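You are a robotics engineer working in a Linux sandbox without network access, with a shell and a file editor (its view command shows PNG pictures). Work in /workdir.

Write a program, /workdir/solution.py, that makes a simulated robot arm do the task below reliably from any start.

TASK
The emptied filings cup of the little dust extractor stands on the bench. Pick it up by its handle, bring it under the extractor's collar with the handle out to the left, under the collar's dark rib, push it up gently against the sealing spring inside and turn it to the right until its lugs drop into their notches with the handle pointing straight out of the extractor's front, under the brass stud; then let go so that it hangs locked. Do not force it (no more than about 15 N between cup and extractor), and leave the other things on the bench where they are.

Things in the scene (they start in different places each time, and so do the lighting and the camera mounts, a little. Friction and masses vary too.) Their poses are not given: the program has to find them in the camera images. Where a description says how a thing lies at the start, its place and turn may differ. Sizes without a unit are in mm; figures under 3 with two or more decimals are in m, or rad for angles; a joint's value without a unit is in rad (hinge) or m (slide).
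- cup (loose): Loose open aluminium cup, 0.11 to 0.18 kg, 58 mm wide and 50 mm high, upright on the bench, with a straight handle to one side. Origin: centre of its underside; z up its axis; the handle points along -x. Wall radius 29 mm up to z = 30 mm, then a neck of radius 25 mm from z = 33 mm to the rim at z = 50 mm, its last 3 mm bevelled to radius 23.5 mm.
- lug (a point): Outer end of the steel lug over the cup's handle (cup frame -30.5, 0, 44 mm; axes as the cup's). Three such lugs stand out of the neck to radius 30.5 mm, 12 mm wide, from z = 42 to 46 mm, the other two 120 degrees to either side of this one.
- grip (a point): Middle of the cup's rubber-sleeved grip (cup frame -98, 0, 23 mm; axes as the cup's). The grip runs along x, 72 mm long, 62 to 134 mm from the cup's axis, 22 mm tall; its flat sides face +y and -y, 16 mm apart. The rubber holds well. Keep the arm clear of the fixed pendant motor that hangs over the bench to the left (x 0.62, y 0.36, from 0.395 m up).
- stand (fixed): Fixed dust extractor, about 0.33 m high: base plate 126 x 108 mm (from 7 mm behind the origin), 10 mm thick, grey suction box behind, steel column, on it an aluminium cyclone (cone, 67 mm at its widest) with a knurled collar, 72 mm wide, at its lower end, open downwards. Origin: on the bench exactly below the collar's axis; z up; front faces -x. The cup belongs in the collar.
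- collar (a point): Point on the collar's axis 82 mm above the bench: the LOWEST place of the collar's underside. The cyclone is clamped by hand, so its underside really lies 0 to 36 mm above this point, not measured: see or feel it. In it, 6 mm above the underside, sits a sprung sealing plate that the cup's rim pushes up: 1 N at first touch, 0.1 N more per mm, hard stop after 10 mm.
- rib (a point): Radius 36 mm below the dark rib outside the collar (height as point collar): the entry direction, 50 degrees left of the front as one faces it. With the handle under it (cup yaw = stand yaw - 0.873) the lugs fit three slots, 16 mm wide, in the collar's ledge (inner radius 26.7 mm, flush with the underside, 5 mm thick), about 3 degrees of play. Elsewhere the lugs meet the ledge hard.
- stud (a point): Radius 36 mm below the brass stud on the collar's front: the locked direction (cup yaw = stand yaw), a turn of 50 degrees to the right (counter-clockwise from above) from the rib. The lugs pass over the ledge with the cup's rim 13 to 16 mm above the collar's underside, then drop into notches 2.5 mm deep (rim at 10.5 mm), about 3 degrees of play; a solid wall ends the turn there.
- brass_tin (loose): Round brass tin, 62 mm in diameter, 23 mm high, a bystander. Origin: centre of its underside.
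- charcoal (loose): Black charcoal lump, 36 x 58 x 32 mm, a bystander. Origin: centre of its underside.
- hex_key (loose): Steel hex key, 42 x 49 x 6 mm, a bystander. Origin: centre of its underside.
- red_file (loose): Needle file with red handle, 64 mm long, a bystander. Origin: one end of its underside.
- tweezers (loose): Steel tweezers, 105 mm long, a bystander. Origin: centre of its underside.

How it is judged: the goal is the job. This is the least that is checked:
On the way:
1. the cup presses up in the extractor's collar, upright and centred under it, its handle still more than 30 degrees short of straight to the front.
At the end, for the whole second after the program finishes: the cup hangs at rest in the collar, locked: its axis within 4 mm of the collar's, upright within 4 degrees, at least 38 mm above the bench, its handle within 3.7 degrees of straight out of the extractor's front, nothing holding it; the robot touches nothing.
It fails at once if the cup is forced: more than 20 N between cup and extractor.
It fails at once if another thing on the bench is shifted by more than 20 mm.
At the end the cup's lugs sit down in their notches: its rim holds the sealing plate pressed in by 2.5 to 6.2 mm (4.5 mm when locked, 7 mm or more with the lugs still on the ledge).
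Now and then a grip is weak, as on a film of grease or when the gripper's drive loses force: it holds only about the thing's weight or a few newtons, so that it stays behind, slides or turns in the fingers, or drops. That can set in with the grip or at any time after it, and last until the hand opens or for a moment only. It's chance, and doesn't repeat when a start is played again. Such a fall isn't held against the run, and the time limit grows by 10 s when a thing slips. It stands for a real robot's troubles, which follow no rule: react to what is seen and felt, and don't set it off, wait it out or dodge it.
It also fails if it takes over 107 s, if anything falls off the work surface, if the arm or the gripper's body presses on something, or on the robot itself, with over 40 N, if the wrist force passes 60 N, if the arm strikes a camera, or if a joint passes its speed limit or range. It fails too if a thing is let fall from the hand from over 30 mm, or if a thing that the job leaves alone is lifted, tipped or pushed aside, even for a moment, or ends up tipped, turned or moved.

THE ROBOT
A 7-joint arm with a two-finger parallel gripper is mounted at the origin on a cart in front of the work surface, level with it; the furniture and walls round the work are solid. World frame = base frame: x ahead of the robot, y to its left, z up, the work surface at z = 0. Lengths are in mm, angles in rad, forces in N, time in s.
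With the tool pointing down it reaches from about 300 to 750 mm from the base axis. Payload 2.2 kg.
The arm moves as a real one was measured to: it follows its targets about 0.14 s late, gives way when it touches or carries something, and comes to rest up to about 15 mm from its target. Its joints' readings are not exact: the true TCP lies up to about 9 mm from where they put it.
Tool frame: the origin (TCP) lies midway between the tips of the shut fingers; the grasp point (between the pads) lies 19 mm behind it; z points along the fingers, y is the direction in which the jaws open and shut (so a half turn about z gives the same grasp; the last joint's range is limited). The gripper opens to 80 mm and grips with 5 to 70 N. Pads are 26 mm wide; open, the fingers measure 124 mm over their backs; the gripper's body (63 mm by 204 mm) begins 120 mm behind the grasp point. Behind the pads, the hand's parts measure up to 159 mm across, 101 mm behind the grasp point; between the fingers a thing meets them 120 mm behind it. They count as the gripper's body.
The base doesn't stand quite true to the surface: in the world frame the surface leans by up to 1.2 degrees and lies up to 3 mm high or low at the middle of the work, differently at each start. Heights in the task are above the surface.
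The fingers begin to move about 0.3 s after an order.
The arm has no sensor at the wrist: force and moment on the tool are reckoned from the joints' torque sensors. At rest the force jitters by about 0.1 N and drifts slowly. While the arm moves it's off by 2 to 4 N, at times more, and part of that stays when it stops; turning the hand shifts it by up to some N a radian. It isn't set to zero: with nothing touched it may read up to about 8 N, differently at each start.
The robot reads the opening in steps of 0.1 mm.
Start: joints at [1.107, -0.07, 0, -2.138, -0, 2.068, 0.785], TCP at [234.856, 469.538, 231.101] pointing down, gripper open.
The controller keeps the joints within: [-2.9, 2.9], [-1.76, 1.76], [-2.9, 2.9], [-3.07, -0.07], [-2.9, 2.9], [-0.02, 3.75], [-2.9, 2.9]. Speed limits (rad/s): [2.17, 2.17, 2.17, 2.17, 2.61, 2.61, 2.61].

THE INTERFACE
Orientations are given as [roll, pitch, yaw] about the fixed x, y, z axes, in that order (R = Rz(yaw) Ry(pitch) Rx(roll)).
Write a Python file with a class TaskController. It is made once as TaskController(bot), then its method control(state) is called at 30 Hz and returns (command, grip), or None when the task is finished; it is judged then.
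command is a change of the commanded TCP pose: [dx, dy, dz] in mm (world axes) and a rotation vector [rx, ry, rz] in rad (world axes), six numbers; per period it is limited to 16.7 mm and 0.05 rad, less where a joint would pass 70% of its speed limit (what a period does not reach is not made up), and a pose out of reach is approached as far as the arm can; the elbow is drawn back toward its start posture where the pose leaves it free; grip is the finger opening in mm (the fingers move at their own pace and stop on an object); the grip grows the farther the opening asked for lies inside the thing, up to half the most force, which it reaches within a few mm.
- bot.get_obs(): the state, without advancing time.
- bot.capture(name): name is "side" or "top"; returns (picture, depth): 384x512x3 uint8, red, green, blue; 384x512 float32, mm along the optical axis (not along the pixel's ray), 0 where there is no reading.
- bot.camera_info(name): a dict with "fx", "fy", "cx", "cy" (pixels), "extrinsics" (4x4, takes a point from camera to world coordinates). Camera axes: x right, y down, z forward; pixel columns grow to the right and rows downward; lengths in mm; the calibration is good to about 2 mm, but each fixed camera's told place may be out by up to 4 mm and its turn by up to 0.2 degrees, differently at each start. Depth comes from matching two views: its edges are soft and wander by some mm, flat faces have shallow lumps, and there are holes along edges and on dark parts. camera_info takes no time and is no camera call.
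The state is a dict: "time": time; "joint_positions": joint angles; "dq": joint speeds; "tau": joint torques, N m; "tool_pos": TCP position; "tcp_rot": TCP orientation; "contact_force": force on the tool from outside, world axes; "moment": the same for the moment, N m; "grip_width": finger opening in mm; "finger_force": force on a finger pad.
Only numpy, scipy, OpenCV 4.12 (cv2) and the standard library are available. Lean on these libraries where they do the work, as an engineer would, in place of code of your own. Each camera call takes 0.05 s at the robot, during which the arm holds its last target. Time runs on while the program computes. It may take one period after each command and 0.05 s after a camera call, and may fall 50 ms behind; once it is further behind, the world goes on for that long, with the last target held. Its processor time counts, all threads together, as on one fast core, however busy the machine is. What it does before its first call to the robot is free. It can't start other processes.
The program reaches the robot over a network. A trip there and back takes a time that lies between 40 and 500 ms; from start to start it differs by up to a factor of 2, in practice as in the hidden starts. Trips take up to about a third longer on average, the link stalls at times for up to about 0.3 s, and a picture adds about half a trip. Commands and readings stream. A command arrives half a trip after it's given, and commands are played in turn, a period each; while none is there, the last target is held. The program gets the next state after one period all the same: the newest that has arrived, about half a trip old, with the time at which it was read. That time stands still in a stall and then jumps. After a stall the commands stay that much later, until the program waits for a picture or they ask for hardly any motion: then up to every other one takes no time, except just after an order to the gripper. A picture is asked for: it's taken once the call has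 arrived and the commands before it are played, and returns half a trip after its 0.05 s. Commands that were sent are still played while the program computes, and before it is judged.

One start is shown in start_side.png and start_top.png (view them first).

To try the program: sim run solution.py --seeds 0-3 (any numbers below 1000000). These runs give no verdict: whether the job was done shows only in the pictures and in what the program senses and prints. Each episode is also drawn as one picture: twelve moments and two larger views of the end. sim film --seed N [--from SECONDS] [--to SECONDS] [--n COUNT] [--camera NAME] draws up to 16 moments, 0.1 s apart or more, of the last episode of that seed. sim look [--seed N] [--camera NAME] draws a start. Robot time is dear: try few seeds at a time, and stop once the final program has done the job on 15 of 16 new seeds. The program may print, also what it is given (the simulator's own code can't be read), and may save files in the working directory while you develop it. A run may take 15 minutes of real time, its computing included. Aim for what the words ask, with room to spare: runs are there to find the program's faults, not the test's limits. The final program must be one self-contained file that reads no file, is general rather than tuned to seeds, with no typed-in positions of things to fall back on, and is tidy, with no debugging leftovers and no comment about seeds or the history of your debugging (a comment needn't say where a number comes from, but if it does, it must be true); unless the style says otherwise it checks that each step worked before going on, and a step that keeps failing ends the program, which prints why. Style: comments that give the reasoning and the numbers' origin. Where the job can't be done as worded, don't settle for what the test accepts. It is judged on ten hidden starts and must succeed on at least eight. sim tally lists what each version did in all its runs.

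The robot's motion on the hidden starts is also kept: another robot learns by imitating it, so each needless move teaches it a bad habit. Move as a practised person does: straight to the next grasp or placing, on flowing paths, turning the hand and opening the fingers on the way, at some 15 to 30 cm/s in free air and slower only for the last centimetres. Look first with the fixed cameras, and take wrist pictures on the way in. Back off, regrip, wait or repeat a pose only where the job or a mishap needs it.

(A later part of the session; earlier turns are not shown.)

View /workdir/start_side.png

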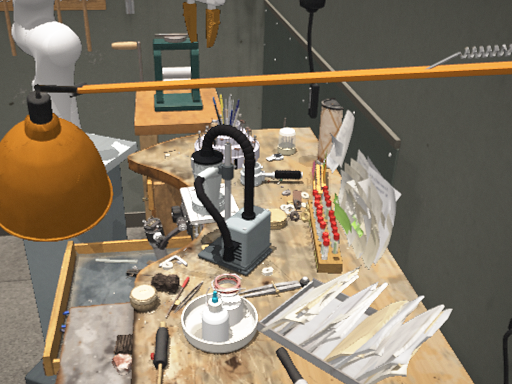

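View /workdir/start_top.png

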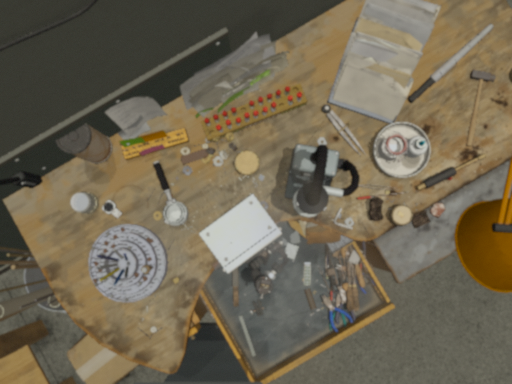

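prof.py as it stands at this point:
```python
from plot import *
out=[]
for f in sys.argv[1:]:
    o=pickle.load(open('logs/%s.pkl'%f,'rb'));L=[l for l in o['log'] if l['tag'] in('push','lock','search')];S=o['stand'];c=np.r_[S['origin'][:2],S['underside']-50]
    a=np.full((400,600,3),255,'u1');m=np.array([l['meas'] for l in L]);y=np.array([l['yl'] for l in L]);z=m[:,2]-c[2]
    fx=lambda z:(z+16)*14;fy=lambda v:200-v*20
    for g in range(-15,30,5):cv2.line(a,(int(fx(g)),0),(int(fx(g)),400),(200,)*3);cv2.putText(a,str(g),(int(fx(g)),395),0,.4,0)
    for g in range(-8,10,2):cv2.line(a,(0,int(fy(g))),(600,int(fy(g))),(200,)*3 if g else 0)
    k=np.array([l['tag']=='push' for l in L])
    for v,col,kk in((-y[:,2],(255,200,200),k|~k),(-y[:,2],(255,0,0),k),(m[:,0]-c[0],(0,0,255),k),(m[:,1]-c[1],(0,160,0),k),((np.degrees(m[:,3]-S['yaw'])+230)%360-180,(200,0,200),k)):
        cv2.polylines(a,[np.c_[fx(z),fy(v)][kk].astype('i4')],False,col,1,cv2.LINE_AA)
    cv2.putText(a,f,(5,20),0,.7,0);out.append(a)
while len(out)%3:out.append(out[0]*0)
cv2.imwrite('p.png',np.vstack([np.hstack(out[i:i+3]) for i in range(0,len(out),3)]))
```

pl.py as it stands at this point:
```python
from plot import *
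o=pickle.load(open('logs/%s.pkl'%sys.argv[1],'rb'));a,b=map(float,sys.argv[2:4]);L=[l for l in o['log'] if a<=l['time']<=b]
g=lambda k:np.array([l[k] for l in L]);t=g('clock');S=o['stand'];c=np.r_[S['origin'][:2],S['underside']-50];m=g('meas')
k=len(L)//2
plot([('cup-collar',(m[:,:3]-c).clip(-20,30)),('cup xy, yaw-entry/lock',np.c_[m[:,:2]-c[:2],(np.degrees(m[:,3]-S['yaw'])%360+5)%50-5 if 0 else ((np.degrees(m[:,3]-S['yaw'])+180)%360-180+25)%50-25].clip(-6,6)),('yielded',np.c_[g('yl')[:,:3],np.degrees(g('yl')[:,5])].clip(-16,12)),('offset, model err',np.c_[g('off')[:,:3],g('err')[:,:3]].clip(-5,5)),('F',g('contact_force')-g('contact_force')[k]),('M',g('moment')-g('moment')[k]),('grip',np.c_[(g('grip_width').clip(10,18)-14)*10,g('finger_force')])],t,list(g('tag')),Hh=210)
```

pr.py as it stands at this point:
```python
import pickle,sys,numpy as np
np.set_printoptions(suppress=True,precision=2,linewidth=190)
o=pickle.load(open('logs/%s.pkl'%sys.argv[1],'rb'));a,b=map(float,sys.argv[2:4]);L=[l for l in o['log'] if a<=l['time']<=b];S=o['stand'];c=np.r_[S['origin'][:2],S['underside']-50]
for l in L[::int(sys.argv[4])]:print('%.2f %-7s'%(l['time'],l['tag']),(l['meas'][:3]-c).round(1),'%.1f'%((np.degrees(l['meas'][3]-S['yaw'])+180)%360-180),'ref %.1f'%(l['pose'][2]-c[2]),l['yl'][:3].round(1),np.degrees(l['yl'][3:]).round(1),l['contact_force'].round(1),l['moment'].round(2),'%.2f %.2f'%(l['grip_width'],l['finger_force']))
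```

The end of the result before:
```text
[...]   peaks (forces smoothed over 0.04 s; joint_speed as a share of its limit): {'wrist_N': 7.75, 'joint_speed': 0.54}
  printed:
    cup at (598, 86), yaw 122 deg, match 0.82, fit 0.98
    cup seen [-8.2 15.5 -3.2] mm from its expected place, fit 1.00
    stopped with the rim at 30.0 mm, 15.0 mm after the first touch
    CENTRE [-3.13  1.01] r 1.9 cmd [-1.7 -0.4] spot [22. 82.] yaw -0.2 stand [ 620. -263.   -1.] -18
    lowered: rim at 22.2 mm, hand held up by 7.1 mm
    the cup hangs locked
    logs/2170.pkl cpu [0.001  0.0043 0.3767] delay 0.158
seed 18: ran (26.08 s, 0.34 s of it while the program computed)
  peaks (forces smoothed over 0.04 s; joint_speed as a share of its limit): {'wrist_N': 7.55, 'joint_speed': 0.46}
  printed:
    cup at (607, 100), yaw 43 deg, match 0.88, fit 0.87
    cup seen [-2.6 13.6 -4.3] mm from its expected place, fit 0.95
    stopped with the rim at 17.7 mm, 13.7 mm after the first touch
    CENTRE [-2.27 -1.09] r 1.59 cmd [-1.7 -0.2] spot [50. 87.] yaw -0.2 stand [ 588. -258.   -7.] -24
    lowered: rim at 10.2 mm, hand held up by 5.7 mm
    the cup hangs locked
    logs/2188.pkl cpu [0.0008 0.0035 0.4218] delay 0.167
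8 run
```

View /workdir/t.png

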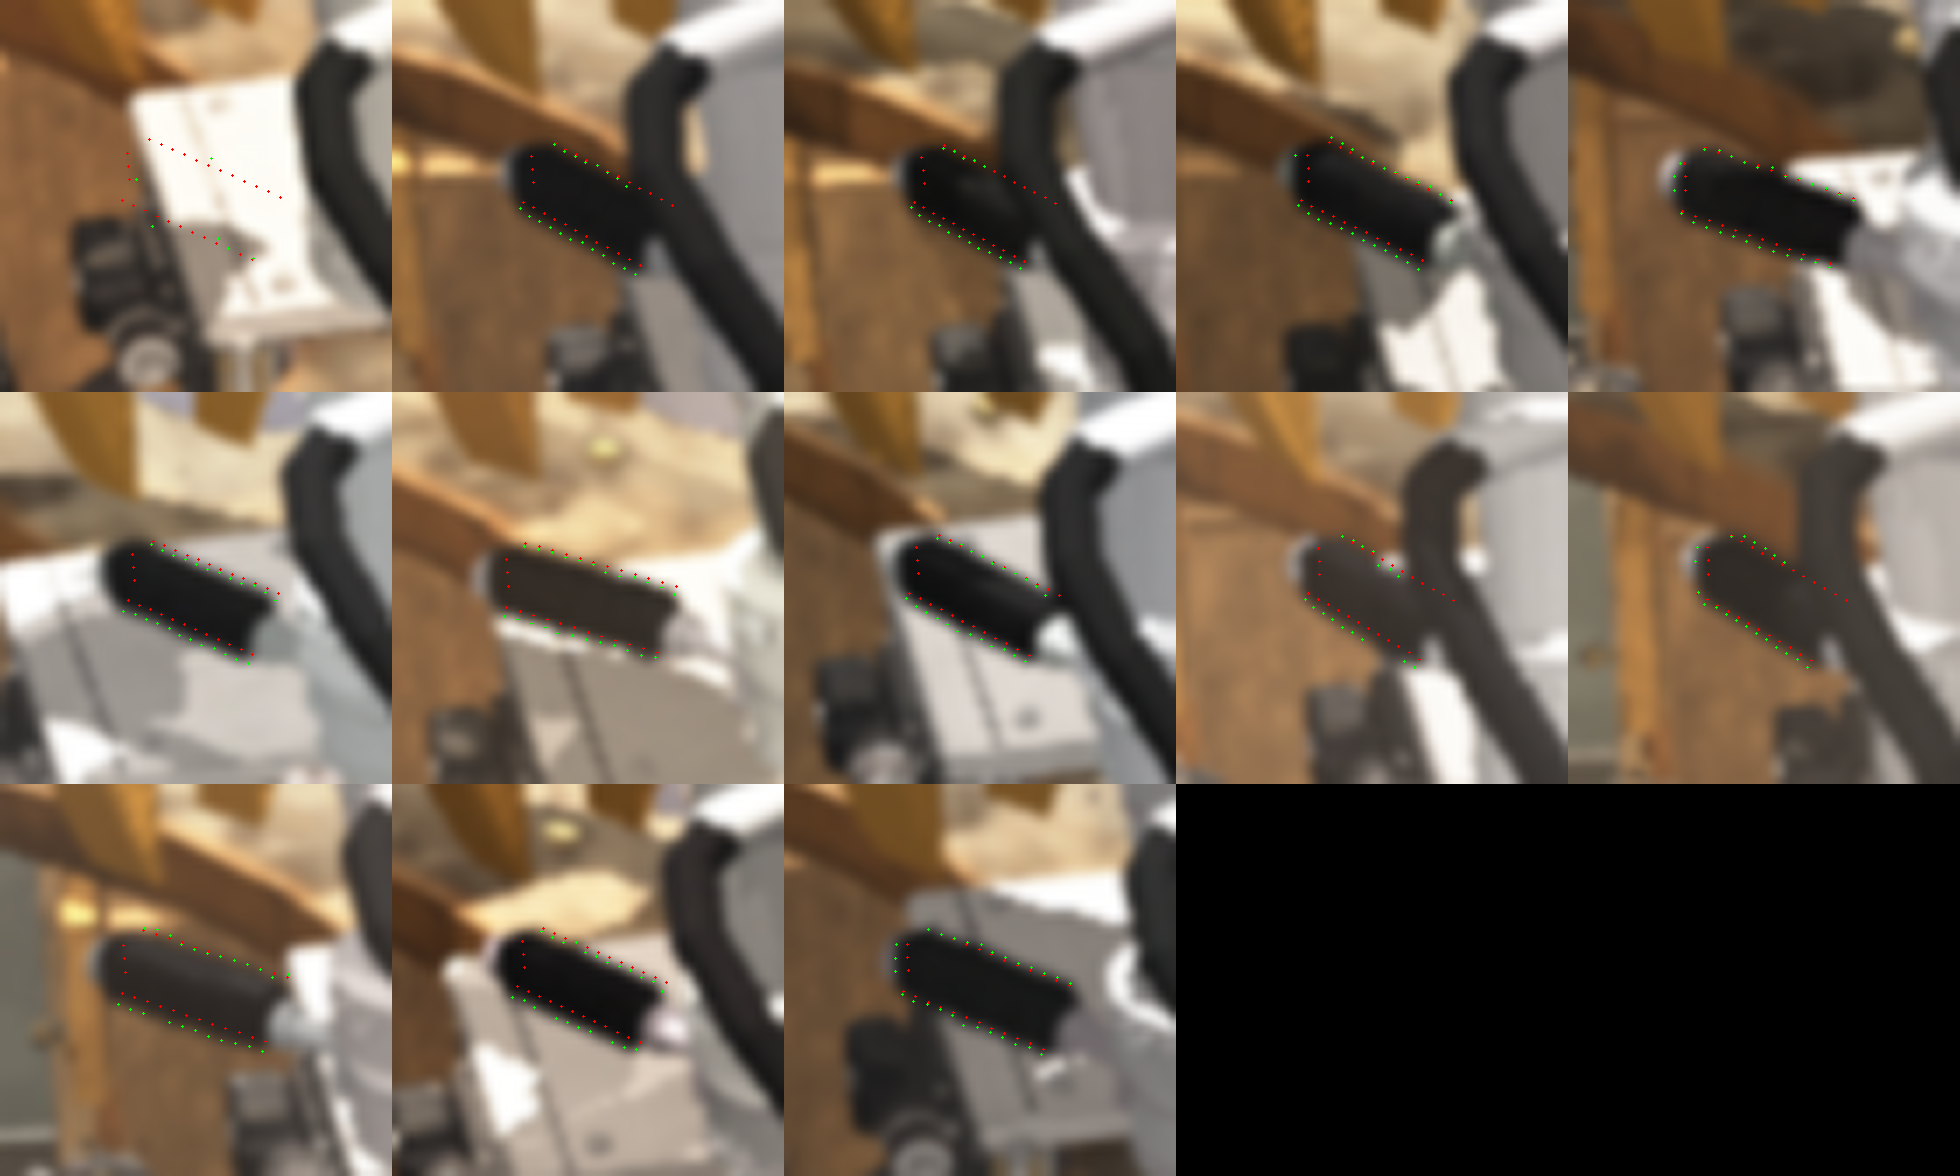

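```bash
cd /workdir; sim film --seed 18 --from 14 --to 26 --n 12; python3 prof.py 2133 2135 2132 2170 2188 2131; cp p.png t2.png; python3 pl.py 2188 8 30;  python3 pr.py 2170 3.5 10 5
```

View /workdir/p.png

View /workdir/t2.png

```bash
cd /workdir; ls -t pics | head -12; cp pics/$(ls -t pics | grep 'film.*_18.png' | head -1) t.png
```

View /workdir/t.png

```text
picture: /workdir/pics/part_1_18.png
3.50 fetch   [-29.1 367.9  83.1] 140.1 ref 43.1 [ 2.8  5.4 -6.8] [0.1 0.3 0.5] [ 0.2 -2.1  0.6] [ 0.17 -0.23 -0.27] 49.99 0.00
3.67 fetch   [-22.9 358.3  40.2] 140.6 ref 5.6 [ 1.5  5.1 -7. ] [0.1 0.5 0.2] [-0.8 -1.9 -0.9] [ 0.17 -0.13 -0.27] 49.99 0.00
3.84 fetch   [-20.3 354.9   0.8] 140.4 ref -20.3 [ 0.9  4.5 -7.2] [0.1 0.6 0. ] [ 2.1 -1.6 -1.2] [ 0.18  0.3  -0.37] 49.99 0.00
4.00 fetch   [-21.2 353.3 -25. ] 140.4 ref -35.0 [ 0.4  3.4 -5.9] [0.1 0.6 0. ] [-1.2 -1.5 -1.6] [ 0.14 -0.15 -0.21] 49.99 0.00
4.17 fetch   [-20.5 353.4 -37.7] 140.3 ref -40.4 [ 1.1  3.8 -4.1] [ 0.3  0.4 -0. ] [-0.  -2.3 -0.7] [ 0.33 -0.02 -0.41] 49.99 0.00
4.33 fetch   [-20.  353.9 -42.2] 140.2 ref -41.1 [ 1.5  4.1 -3.2] [ 0.5  0.3 -0.1] [-0.4 -2.   4.7] [ 0.31  0.39 -0.36] 49.99 1.94
4.51 close   [-20.2 353.6 -42.3] 140.4 ref -41.1 [ 1.3  3.8 -2.6] [0.5 0.3 0. ] [-1.9 -2.   6.2] [ 0.48  0.25 -0.38] 49.99 2.61
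4.67 close   [-20.5 353.3 -42.4] 140.7 ref -41.1 [ 0.8  3.4 -1.7] [0.4 0.3 0.2] [-2.7 -2.1  6. ] [ 0.58  0.15 -0.41] 49.99 2.62
4.84 close   [-20.2 353.3 -42.1] 140.5 ref -41.1 [ 0.9  3.6 -0.6] [0.4 0.2 0.1] [-0.7 -2.2  0.7] [ 0.6   0.03 -0.48] 49.99 0.52
5.00 close   [-20.6 351.9 -42.4] 140.4 ref -41.1 [ 1.3  2.8 -1.5] [0.3 0.  0. ] [-1.1 -1.5 -0.5] [ 0.19 -0.15 -0.22] 39.19 0.03
5.17 close   [-20.5 351.2 -42.6] 140.4 ref -41.1 [ 1.6  1.9 -1.8] [ 0.3 -0.   0. ] [-1.5 -0.2 -0.2] [-0.11 -0.12  0.05] 21.82 0.49
5.33 carry   [-20.5 351.1 -41.1] 140.4 ref -39.5 [ 1.6  1.7 -1.8] [ 0.2 -0.   0.1] [-1.9 -1.  -1. ] [-0.01 -0.13 -0.07] 13.84 35.28
5.50 carry   [-20.5 351.1 -41.1] 140.4 ref -37.6 [ 1.1  1.2 -1. ] [ 0.2 -0.   0. ] [-2.2 -1.1 -0.7] [ 0.02 -0.12 -0.07] 13.84 35.29
5.67 carry   [-20.  351.  -40.1] 140.4 ref -27.4 [ 1.   1.3 -1.2] [ 0.1 -0.   0. ] [-1.  -1.  -2.4] [ 0.02 -0.19 -0.14] 13.84 34.99
5.83 carry   [-20.9 350.6 -32.3] 140.2 ref -11.1 [ 0.6  1.8 -3.5] [0.1 0.1 0.2] [-0.4 -0.6 -3.3] [-0.   -0.02 -0.15] 13.84 34.99
5.92 carry   [-20.4 349.8 -22.1] 139.0 ref -2.3 [ 1.5  2.9 -3.1] [0.2 0.1 0.4] [ 0.6 -0.7 -2. ] [ 0.18 -0.17 -0.24] 13.84 34.99
6.17 carry   [-26.6 333.3   2.1] 130.7 ref -1.4 [4.  6.7 3.9] [ 0.3 -0.1  3.4] [-0.5 -0.2 -2.4] [-0.55  0.28  0.15] 13.84 34.99
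6.34 carry   [-32.9 324.8   2.7] 124.0 ref -1.7 [ 7.2 14.1  4.8] [0.1 0.3 7.7] [ 0.3  0.5 -1.5] [-0.16  0.14  0.03] 13.84 34.99
6.51 carry   [-30.9 313.2  -3.8] 112.7 ref -2.1 [11.5 16.5 -1.4] [ 0.2 -0.1  7.8] [-1.6 -0.7 -2.7] [-0.03 -0.16 -0.21] 13.84 34.99
6.67 carry   [-28.8 296.3  -3.7] 101.9 ref -2.5 [14.8 13.  -1.4] [ 0.1 -0.3  7.9] [ 2.1 -1.3 -2.1] [ 0.01  0.41 -0.05] 13.84 34.99
6.83 carry   [-29.5 277.7  -1.5] 90.3 ref -3.0 [14.5  8.7  0.9] [ 0.1 -0.4  7.8] [ 3.  -0.3 -2.1] [-0.19  0.76  0.34] 13.84 34.99
7.00 carry   [-31.2 260.5  -1. ] 78.8 ref -3.5 [11.7  5.9  1.6] [ 0.2 -0.5  7.8] [ 2.1 -0.9 -2.8] [0.07 0.75 0.24] 13.84 34.99
7.17 carry   [-31.6 242.9  -1.5] 66.8 ref -4.0 [8.8 3.6 1.5] [ 0.1 -0.6  7.7] [ 3.3  0.4 -1.6] [-0.26  0.88  0.63] 13.84 34.99
7.34 carry   [-30.9 226.   -2.1] 55.2 ref -4.6 [5.7 1.5 1.2] [-0.  -0.6  7.7] [ 2.6 -0.7 -1.5] [-0.03  0.8   0.48] 13.84 34.99
7.51 carry   [-29.  208.8  -2.5] 43.7 ref -5.1 [2.8 0.2 1. ] [ 0.1 -0.7  7.6] [ 4.4  1.4 -2.4] [-0.21  1.2   0.93] 13.84 34.99
7.67 carry   [-26.5 192.5  -3. ] 32.8 ref -5.6 [-0.5 -2.2  0.8] [-0.  -0.8  7.5] [ 4.1 -1.2 -1.2] [0.01 1.15 0.85] 13.84 34.99
7.83 carry   [-22.6 179.   -3.2] 21.4 ref -6.0 [-2.3 -1.2  0.2] [-0.1 -0.8  7.6] [ 3.9  0.3 -3.2] [0.28 1.02 0.76] 13.84 34.99
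7.99 carry   [-20.4 165.3  -2.2] 10.5 ref -6.4 [-8.6  0.7  2. ] [-0.1 -0.9  7.6] [ 3.2 -2.3 -2.2] [0.72 1.1  0.93] 13.84 34.99
8.17 carry   [-12.3 146.3  -1.3] -1.6 ref -6.7 [-10.3  -1.    3.1] [-0.4 -1.2  7.5] [ 5.8 -1.4 -1.5] [0.37 1.25 0.99] 13.84 34.99
8.33 carry   [ -5.6 131.1  -3.3] -13.1 ref -6.9 [-12.7   0.3   1.5] [-0.4 -1.   7.5] [ 3.9 -1.9 -1.6] [0.59 1.06 0.8 ] 13.84 34.99
8.51 carry   [  1.7 115.9  -4.3] -25.1 ref -7.0 [-15.4   3.    0.9] [-0.5 -0.9  7.5] [ 3.3 -2.8 -2.8] [1.   0.69 0.86] 13.84 34.99
8.68 carry   [  9.7 100.9  -4.9] -36.6 ref -7.1 [-15.6   3.9   0.6] [-0.7 -0.8  6.5] [ 5.2 -3.1 -2.7] [1.04 0.96 0.89] 13.84 34.99
8.83 carry   [17.9 87.8 -5.9] -46.3 ref -7.1 [-7.5  2.   0.2] [-0.8 -0.7  2.4] [ 6.4 -3.4 -3. ] [1.02 0.76 0.75] 13.84 34.99
9.01 carry   [21.9 80.3 -8.1] -51.1 ref -7.1 [ 1.4 -1.4 -1.7] [-1.  -0.5 -1. ] [ 6.8 -3.6 -3.2] [0.99 0.72 0.68] 13.84 34.99
9.17 carry   [20.8 80.9 -9.2] -51.3 ref -7.1 [ 0.2 -1.1 -2.5] [-0.8 -0.3 -1.1] [ 4.9 -2.9 -0.3] [0.84 1.29 0.52] 13.84 34.99
9.33 carry   [21.7 84.1 -7.6] -50.9 ref -7.1 [ 0.8  1.4 -0.9] [-0.6 -0.2 -0.5] [ 4.3 -4.1 -1.9] [1.2  0.78 0.85] 13.84 34.99
9.50 insert  [12.9 97.3 -5.8] -50.1 ref -7.2 [ 0.2 -0.6  1.5] [-0.4 -0.1 -0.4] [ 3.3 -2.7 -3.2] [0.97 0.38 0.58] 13.84 34.99
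```

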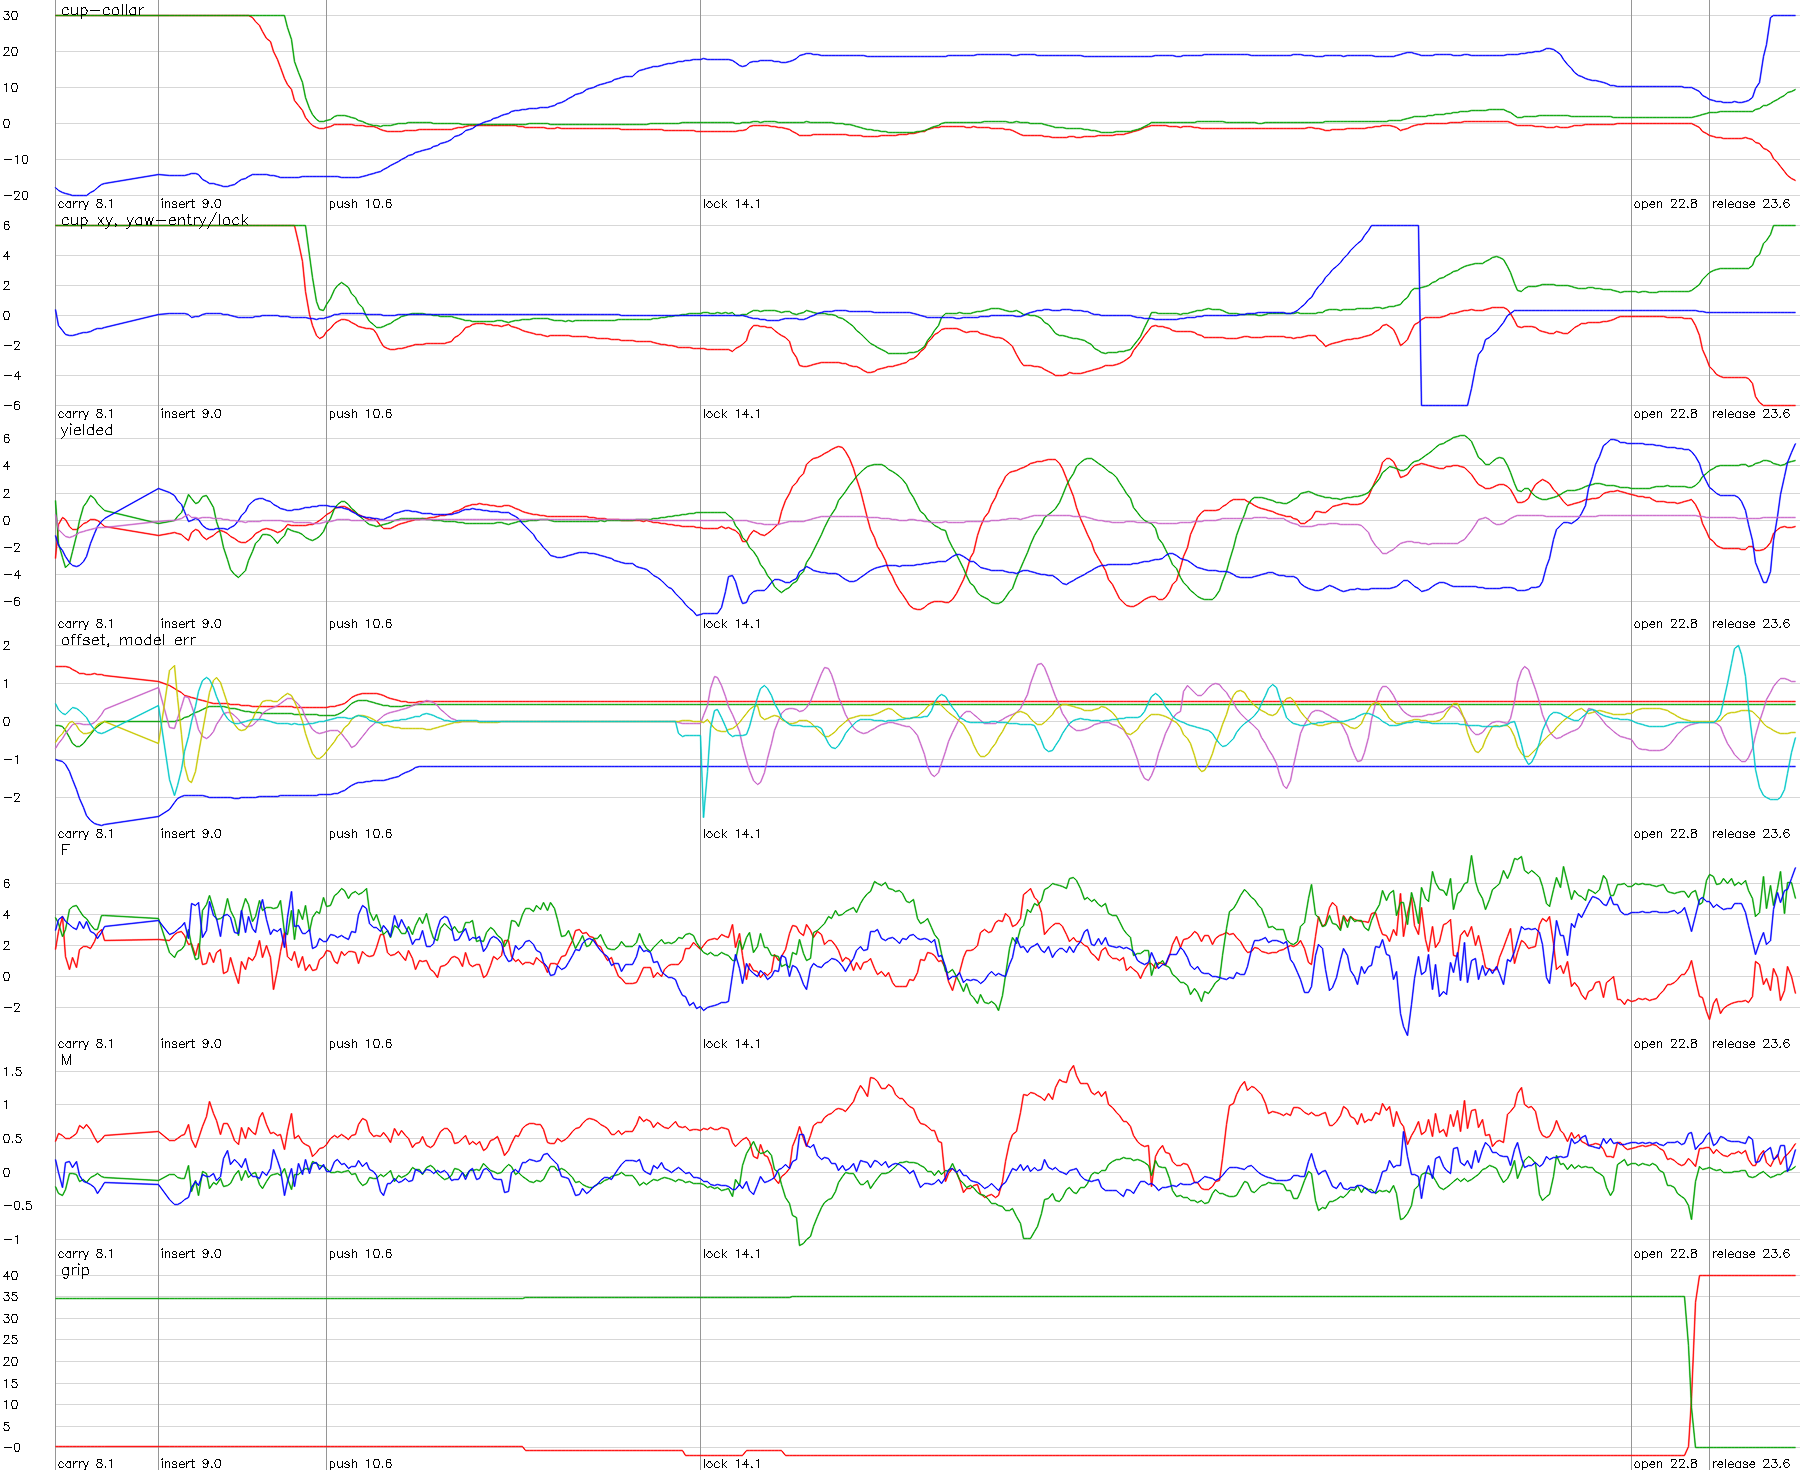

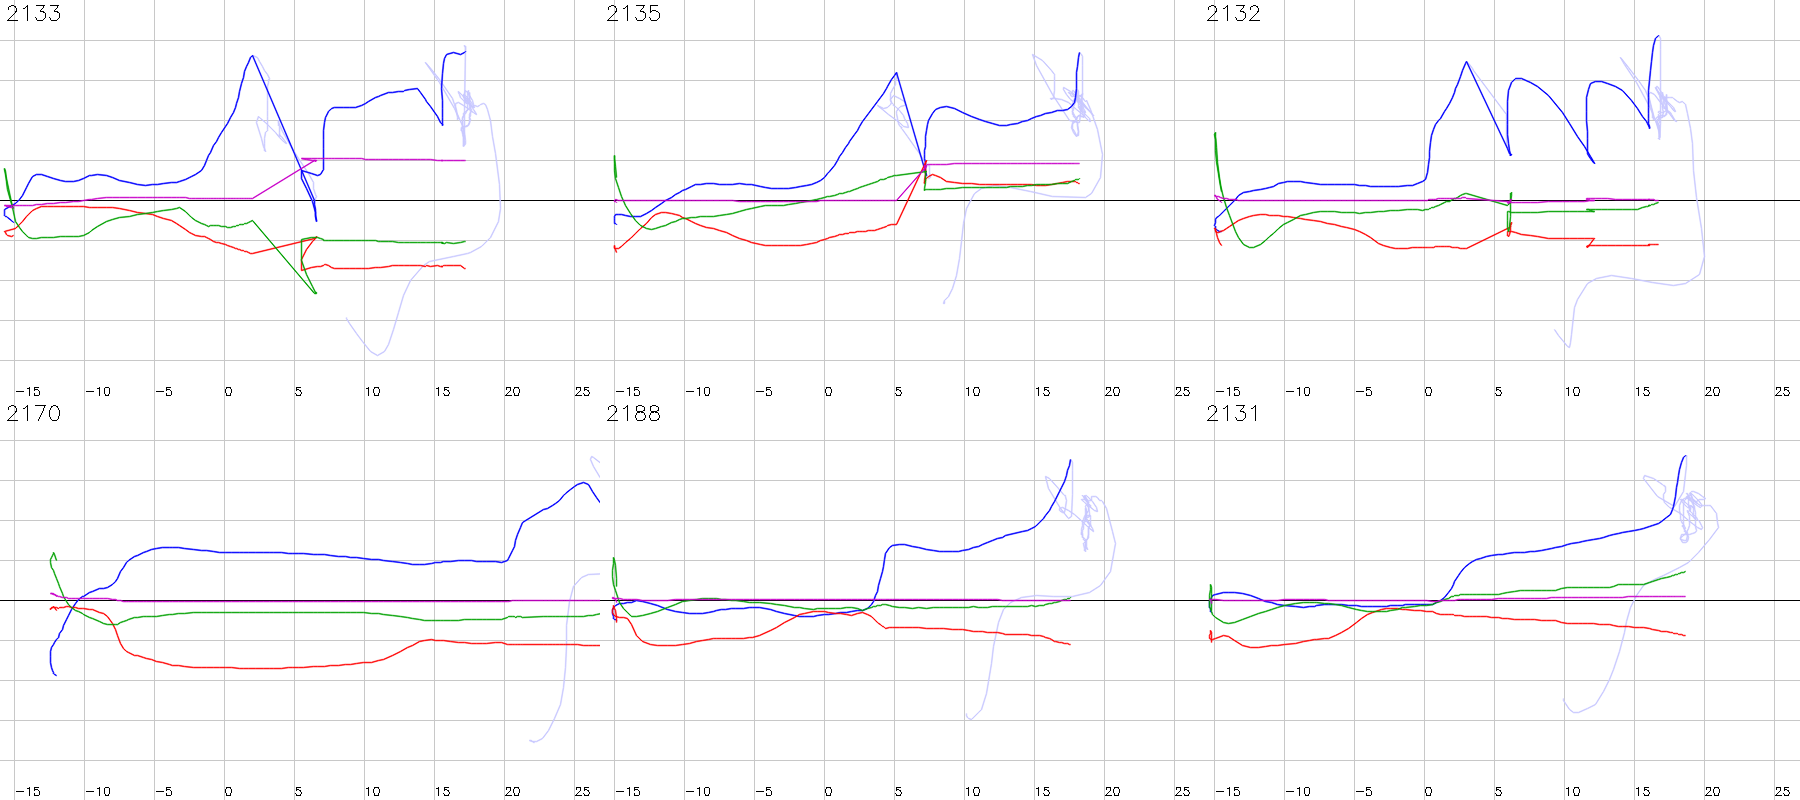

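```text
part_1_18.png
film_43_18.png
film_43_17.png
film_43_16.png
film_43_15.png
film_43_14.png
film_43_13.png
film_43_12.png
film_43_8.png
film_35_11.png
film_35_10.png
film_35_9.png
```

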